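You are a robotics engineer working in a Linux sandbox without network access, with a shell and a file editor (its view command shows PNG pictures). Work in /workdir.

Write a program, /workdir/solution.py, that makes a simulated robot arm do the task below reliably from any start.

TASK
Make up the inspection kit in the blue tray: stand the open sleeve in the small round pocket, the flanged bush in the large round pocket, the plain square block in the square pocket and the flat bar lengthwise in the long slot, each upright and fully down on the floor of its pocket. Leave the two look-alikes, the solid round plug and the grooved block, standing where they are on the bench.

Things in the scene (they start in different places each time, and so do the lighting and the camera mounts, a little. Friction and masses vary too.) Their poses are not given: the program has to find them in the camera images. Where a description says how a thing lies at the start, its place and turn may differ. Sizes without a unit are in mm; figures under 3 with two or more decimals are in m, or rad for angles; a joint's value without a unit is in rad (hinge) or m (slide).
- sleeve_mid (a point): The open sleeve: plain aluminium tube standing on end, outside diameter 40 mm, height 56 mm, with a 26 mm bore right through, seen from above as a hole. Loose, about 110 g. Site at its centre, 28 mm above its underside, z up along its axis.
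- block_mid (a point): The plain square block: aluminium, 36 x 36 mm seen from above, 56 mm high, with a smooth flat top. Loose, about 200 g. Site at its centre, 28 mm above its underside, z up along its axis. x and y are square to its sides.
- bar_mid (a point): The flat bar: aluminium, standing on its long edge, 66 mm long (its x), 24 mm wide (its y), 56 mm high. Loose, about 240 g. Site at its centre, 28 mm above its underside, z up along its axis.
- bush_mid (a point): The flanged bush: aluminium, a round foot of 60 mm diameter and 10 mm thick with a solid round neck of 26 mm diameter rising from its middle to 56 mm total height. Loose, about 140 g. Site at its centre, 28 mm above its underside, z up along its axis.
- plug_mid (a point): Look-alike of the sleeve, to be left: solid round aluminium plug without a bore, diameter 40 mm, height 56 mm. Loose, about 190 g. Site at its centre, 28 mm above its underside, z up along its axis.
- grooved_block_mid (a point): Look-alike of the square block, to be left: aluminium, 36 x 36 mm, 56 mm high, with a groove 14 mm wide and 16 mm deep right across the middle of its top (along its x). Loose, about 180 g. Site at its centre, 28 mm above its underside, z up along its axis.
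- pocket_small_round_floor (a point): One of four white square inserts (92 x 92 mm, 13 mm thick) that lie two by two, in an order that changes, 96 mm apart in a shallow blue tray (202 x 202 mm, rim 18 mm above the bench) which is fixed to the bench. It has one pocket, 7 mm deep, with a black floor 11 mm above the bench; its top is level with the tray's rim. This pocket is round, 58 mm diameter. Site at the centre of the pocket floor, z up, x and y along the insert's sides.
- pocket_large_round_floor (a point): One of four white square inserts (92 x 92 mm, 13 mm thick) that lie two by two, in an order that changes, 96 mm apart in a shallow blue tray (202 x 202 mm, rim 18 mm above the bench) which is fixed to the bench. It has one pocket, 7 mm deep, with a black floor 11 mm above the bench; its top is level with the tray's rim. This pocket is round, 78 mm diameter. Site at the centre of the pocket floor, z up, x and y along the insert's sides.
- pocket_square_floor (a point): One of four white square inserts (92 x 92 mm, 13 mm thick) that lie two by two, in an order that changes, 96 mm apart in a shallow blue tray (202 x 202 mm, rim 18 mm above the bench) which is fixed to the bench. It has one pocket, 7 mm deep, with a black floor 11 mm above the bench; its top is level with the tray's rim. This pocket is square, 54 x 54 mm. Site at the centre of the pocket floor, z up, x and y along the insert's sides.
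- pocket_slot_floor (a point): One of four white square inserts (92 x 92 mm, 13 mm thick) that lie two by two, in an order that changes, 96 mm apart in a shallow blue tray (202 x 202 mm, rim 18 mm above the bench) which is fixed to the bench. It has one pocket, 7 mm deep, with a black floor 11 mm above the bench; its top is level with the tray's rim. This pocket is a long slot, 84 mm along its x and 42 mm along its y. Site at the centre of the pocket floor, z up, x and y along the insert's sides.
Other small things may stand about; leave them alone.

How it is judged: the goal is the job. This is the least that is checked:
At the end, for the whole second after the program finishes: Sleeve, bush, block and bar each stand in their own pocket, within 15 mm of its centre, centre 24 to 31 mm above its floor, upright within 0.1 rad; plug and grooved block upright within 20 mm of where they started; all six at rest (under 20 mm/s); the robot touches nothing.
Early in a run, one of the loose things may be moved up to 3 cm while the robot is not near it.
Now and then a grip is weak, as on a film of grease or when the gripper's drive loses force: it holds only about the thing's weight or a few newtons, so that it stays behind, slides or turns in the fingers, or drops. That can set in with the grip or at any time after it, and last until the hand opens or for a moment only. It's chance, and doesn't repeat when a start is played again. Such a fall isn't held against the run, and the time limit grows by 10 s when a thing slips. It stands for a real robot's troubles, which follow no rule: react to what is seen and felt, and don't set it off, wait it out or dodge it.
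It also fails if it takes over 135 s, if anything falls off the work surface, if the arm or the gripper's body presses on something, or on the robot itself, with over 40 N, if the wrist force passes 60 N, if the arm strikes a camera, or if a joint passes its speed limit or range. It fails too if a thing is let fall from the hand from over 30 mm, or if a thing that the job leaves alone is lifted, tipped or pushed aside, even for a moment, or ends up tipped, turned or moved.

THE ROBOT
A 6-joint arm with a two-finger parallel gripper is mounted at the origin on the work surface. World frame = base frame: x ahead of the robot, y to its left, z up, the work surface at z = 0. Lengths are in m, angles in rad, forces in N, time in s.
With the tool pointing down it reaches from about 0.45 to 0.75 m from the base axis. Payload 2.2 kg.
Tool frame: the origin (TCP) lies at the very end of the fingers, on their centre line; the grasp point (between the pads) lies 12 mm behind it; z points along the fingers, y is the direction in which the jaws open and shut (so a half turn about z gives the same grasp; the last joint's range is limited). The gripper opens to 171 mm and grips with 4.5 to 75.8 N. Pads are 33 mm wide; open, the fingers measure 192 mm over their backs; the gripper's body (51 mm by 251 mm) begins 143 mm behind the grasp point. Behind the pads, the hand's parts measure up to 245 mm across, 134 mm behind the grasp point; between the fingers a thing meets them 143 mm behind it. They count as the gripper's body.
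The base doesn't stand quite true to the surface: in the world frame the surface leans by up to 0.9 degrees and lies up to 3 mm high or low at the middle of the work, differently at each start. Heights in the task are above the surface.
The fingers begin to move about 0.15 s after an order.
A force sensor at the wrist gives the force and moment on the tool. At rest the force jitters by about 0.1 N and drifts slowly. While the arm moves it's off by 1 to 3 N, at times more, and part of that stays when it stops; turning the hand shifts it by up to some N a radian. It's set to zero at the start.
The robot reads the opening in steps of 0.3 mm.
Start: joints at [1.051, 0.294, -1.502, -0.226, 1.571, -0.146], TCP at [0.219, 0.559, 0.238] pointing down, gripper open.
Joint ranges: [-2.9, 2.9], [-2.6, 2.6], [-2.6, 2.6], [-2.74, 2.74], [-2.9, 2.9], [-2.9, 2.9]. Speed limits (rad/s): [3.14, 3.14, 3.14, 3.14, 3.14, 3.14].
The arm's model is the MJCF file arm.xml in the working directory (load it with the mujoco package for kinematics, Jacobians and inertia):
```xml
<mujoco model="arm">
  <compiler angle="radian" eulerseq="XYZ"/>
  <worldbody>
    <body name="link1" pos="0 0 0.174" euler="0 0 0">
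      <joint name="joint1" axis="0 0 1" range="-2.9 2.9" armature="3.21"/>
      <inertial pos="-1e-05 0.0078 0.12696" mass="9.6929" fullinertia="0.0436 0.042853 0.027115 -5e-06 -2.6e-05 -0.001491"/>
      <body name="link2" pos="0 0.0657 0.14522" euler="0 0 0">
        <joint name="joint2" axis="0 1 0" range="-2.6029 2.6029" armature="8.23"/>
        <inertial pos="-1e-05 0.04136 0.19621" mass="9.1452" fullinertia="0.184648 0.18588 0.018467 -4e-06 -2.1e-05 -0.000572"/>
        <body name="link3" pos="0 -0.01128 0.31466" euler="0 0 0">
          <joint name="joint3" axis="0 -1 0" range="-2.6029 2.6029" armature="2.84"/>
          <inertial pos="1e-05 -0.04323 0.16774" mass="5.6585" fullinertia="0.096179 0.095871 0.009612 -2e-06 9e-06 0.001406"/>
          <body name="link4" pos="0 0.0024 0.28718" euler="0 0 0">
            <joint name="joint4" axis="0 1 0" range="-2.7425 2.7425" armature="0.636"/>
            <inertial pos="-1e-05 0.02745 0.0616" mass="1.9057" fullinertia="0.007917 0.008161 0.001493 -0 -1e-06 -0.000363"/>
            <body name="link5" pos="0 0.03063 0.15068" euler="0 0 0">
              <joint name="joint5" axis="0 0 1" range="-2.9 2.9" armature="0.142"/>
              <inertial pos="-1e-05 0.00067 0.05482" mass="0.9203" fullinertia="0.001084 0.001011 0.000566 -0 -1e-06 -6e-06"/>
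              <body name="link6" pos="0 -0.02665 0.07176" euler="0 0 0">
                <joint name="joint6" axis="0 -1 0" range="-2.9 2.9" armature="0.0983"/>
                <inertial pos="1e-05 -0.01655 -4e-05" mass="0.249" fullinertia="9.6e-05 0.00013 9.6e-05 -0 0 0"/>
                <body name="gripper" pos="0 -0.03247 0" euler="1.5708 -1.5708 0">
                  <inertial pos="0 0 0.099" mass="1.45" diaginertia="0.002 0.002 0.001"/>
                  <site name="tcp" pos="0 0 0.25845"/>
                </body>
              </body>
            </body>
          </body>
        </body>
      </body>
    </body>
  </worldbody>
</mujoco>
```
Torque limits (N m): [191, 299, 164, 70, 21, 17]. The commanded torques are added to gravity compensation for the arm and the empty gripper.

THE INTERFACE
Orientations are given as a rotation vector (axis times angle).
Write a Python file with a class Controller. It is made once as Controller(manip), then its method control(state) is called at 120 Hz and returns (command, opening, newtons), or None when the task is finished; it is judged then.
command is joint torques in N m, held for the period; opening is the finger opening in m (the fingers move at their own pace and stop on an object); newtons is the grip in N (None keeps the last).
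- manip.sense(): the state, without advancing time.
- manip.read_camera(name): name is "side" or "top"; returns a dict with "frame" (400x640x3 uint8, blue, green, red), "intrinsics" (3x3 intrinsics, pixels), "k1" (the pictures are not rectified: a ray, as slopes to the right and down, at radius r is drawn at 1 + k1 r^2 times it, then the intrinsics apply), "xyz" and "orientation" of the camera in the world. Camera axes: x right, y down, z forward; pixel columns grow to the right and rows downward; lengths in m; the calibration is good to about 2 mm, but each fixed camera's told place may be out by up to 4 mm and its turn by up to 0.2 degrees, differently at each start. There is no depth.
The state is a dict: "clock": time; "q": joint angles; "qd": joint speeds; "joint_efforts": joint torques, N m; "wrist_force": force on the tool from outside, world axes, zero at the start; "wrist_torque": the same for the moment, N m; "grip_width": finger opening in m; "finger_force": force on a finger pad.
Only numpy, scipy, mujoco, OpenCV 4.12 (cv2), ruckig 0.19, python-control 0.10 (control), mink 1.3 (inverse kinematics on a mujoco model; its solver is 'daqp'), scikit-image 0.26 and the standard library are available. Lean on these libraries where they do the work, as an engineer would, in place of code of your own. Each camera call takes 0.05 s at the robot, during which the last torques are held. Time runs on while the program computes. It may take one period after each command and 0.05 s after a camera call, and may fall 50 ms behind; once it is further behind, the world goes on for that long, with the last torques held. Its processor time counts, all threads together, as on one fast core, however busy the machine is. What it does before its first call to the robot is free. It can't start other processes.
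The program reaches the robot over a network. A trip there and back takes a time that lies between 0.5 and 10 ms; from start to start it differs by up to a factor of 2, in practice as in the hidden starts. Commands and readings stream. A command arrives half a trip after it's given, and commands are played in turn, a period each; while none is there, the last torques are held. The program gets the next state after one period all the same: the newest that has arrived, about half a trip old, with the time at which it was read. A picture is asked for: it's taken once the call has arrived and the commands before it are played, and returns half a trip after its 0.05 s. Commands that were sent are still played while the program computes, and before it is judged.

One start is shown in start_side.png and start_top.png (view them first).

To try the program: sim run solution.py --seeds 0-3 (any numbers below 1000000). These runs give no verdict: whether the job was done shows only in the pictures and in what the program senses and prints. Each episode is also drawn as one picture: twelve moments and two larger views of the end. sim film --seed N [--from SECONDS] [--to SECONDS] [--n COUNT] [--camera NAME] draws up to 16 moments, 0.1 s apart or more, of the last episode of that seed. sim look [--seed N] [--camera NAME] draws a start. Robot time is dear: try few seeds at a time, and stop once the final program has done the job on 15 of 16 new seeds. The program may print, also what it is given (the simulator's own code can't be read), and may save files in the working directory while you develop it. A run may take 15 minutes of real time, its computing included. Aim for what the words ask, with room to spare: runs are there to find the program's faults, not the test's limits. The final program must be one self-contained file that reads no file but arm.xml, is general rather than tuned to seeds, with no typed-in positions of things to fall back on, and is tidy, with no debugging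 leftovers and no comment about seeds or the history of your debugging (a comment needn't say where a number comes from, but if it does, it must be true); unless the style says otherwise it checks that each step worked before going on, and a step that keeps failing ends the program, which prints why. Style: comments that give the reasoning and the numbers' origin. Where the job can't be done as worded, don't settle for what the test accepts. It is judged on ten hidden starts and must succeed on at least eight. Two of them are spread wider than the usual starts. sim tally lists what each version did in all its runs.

```bash
cd /workdir; ls -la; sim --help; nproc; python -V
```

View /workdir/start_side.png

View /workdir/start_top.png

```text
total 684
drwxr-xr-x  3 agent agent   4096 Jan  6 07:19 .
drwxr-xr-x 23 root  root    4096 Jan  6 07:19 ..
-rw-r--r--  1 agent agent   2104 Jan  1  1970 arm.xml
drwxr-xr-x  2 agent agent   4096 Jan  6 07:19 pics
-rw-r--r--  1 agent agent 315735 Jan  1  1970 start_side.png
-rw-r--r--  1 agent agent 363075 Jan  1  1970 start_top.png
usage: sim [-h] {run,look,film,tally} ...

positional arguments:
  {run,look,film,tally}

options:
  -h, --help            show this help message and exit
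4
Python 3.13.15
```

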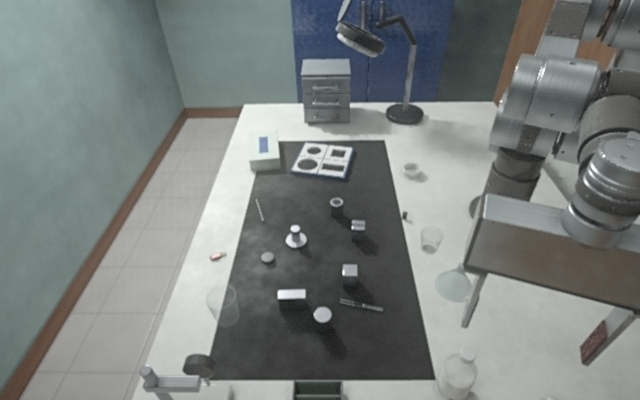

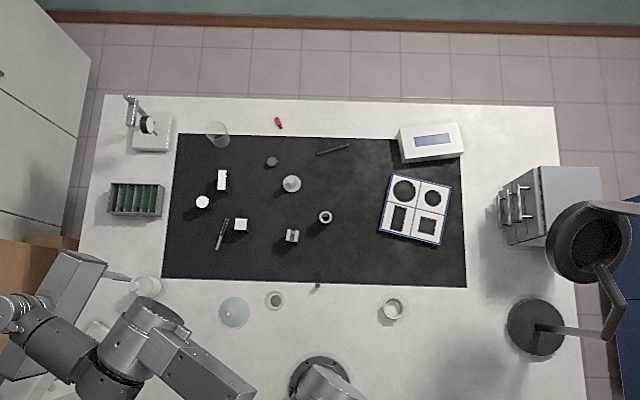

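```bash
cd /workdir; for c in run look film tally; do sim $c --help; done; ls pics; for s in 1 2 3; do sim look --seed $s; done; ls pics; sim tally
```

```text
usage: sim run [-h] [--seeds SEEDS] [--film] program

positional arguments:
  program

options:
  -h, --help     show this help message and exit
  --seeds SEEDS
  --film
usage: sim look [-h] [--seed SEED] [--camera CAMERA]

options:
  -h, --help       show this help message and exit
  --seed SEED
  --camera CAMERA
usage: sim film [-h] [--seed SEED] [--from START] [--to STOP] [--n N]
                [--camera CAMERA]

options:
  -h, --help       show this help message and exit
  --seed SEED
  --from START
  --to STOP
  --n N
  --camera CAMERA
usage: sim tally [-h] [program]

positional arguments:
  program

options:
  -h, --help  show this help message and exit
picture: /workdir/pics/look_1.png
picture: /workdir/pics/look_2.png
picture: /workdir/pics/look_3.png
look_1.png
look_2.png
look_3.png
no runs yet
```

View /workdir/pics/look_1.png

View /workdir/pics/look_2.png

View /workdir/pics/look_3.png

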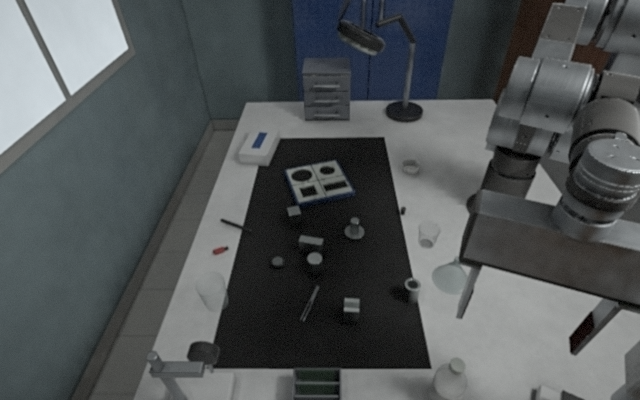

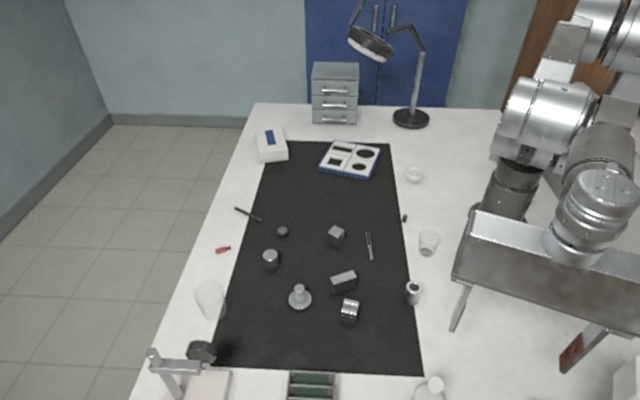

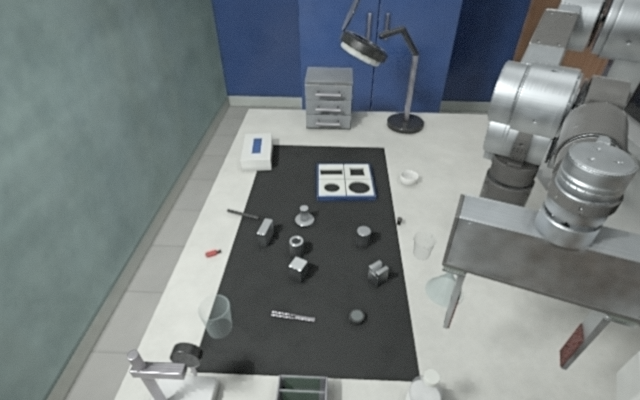

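```bash
cd /workdir; mkdir -p data dev; cat > dev/grab.py <<'E'
import numpy as np, pickle, time, os
class Controller:
    def __init__(s, m):
        s.m=m; s.n=0; s.d={'top':[], 'side':[], 'st':[]}
    def control(s, st):
        s.d['st'].append(st)
        if s.n==0: s.q0=np.array(st['q'])
        s.n+=1
        if s.n<=6:
            for c in ('top','side'): s.d[c].append(s.m.read_camera(c))
        if s.n>8:
            import hashlib
            h=hashlib.md5(np.array(s.d['top'][0]['xyz']).tobytes()).hexdigest()[:6]
            pickle.dump(s.d,open(f'/workdir/data/g_{h}.pkl','wb'))
            print(h, st['clock'], os.getcwd())
            return None
        return np.zeros(6), 0.171, None
E
time sim run dev/grab.py --seeds 0-3; ls data pics
```

```text
seed 0: ran (1.99 s)
  peaks (forces smoothed over 0.04 s; joint_speed as a share of its limit): {'wrist_N': 2.98, 'joint_speed': 0.04}
  printed:
    d04ce4 0.6917 /workdir
seed 1: ran (1.99 s)
  peaks (forces smoothed over 0.04 s; joint_speed as a share of its limit): {'wrist_N': 2.98, 'joint_speed': 0.04}
  printed:
    0cfa4f 0.6917 /workdir
seed 2: ran (2.0 s)
  peaks (forces smoothed over 0.04 s; joint_speed as a share of its limit): {'wrist_N': 2.99, 'joint_speed': 0.04}
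  printed:
    f95bfc 0.7 /workdir
seed 3: ran (1.99 s)
  peaks (forces smoothed over 0.04 s; joint_speed as a share of its limit): {'wrist_N': 2.99, 'joint_speed': 0.04}
  printed:
    a28f24 0.6917 /workdir
seed 0 drawn, picture: /workdir/pics/film_4_0.png
seed 1 drawn, picture: /workdir/pics/film_4_1.png
seed 2 drawn, picture: /workdir/pics/film_4_2.png
seed 3 drawn, picture: /workdir/pics/film_4_3.png
4 run
data:
g_0cfa4f.pkl
g_a28f24.pkl
g_d04ce4.pkl
g_f95bfc.pkl

pics:
film_4_0.png
film_4_1.png
film_4_2.png
film_4_3.png
look_1.png
look_2.png
look_3.png

real	0m7.605s
user	0m0.027s
sys	0m0.000s
```

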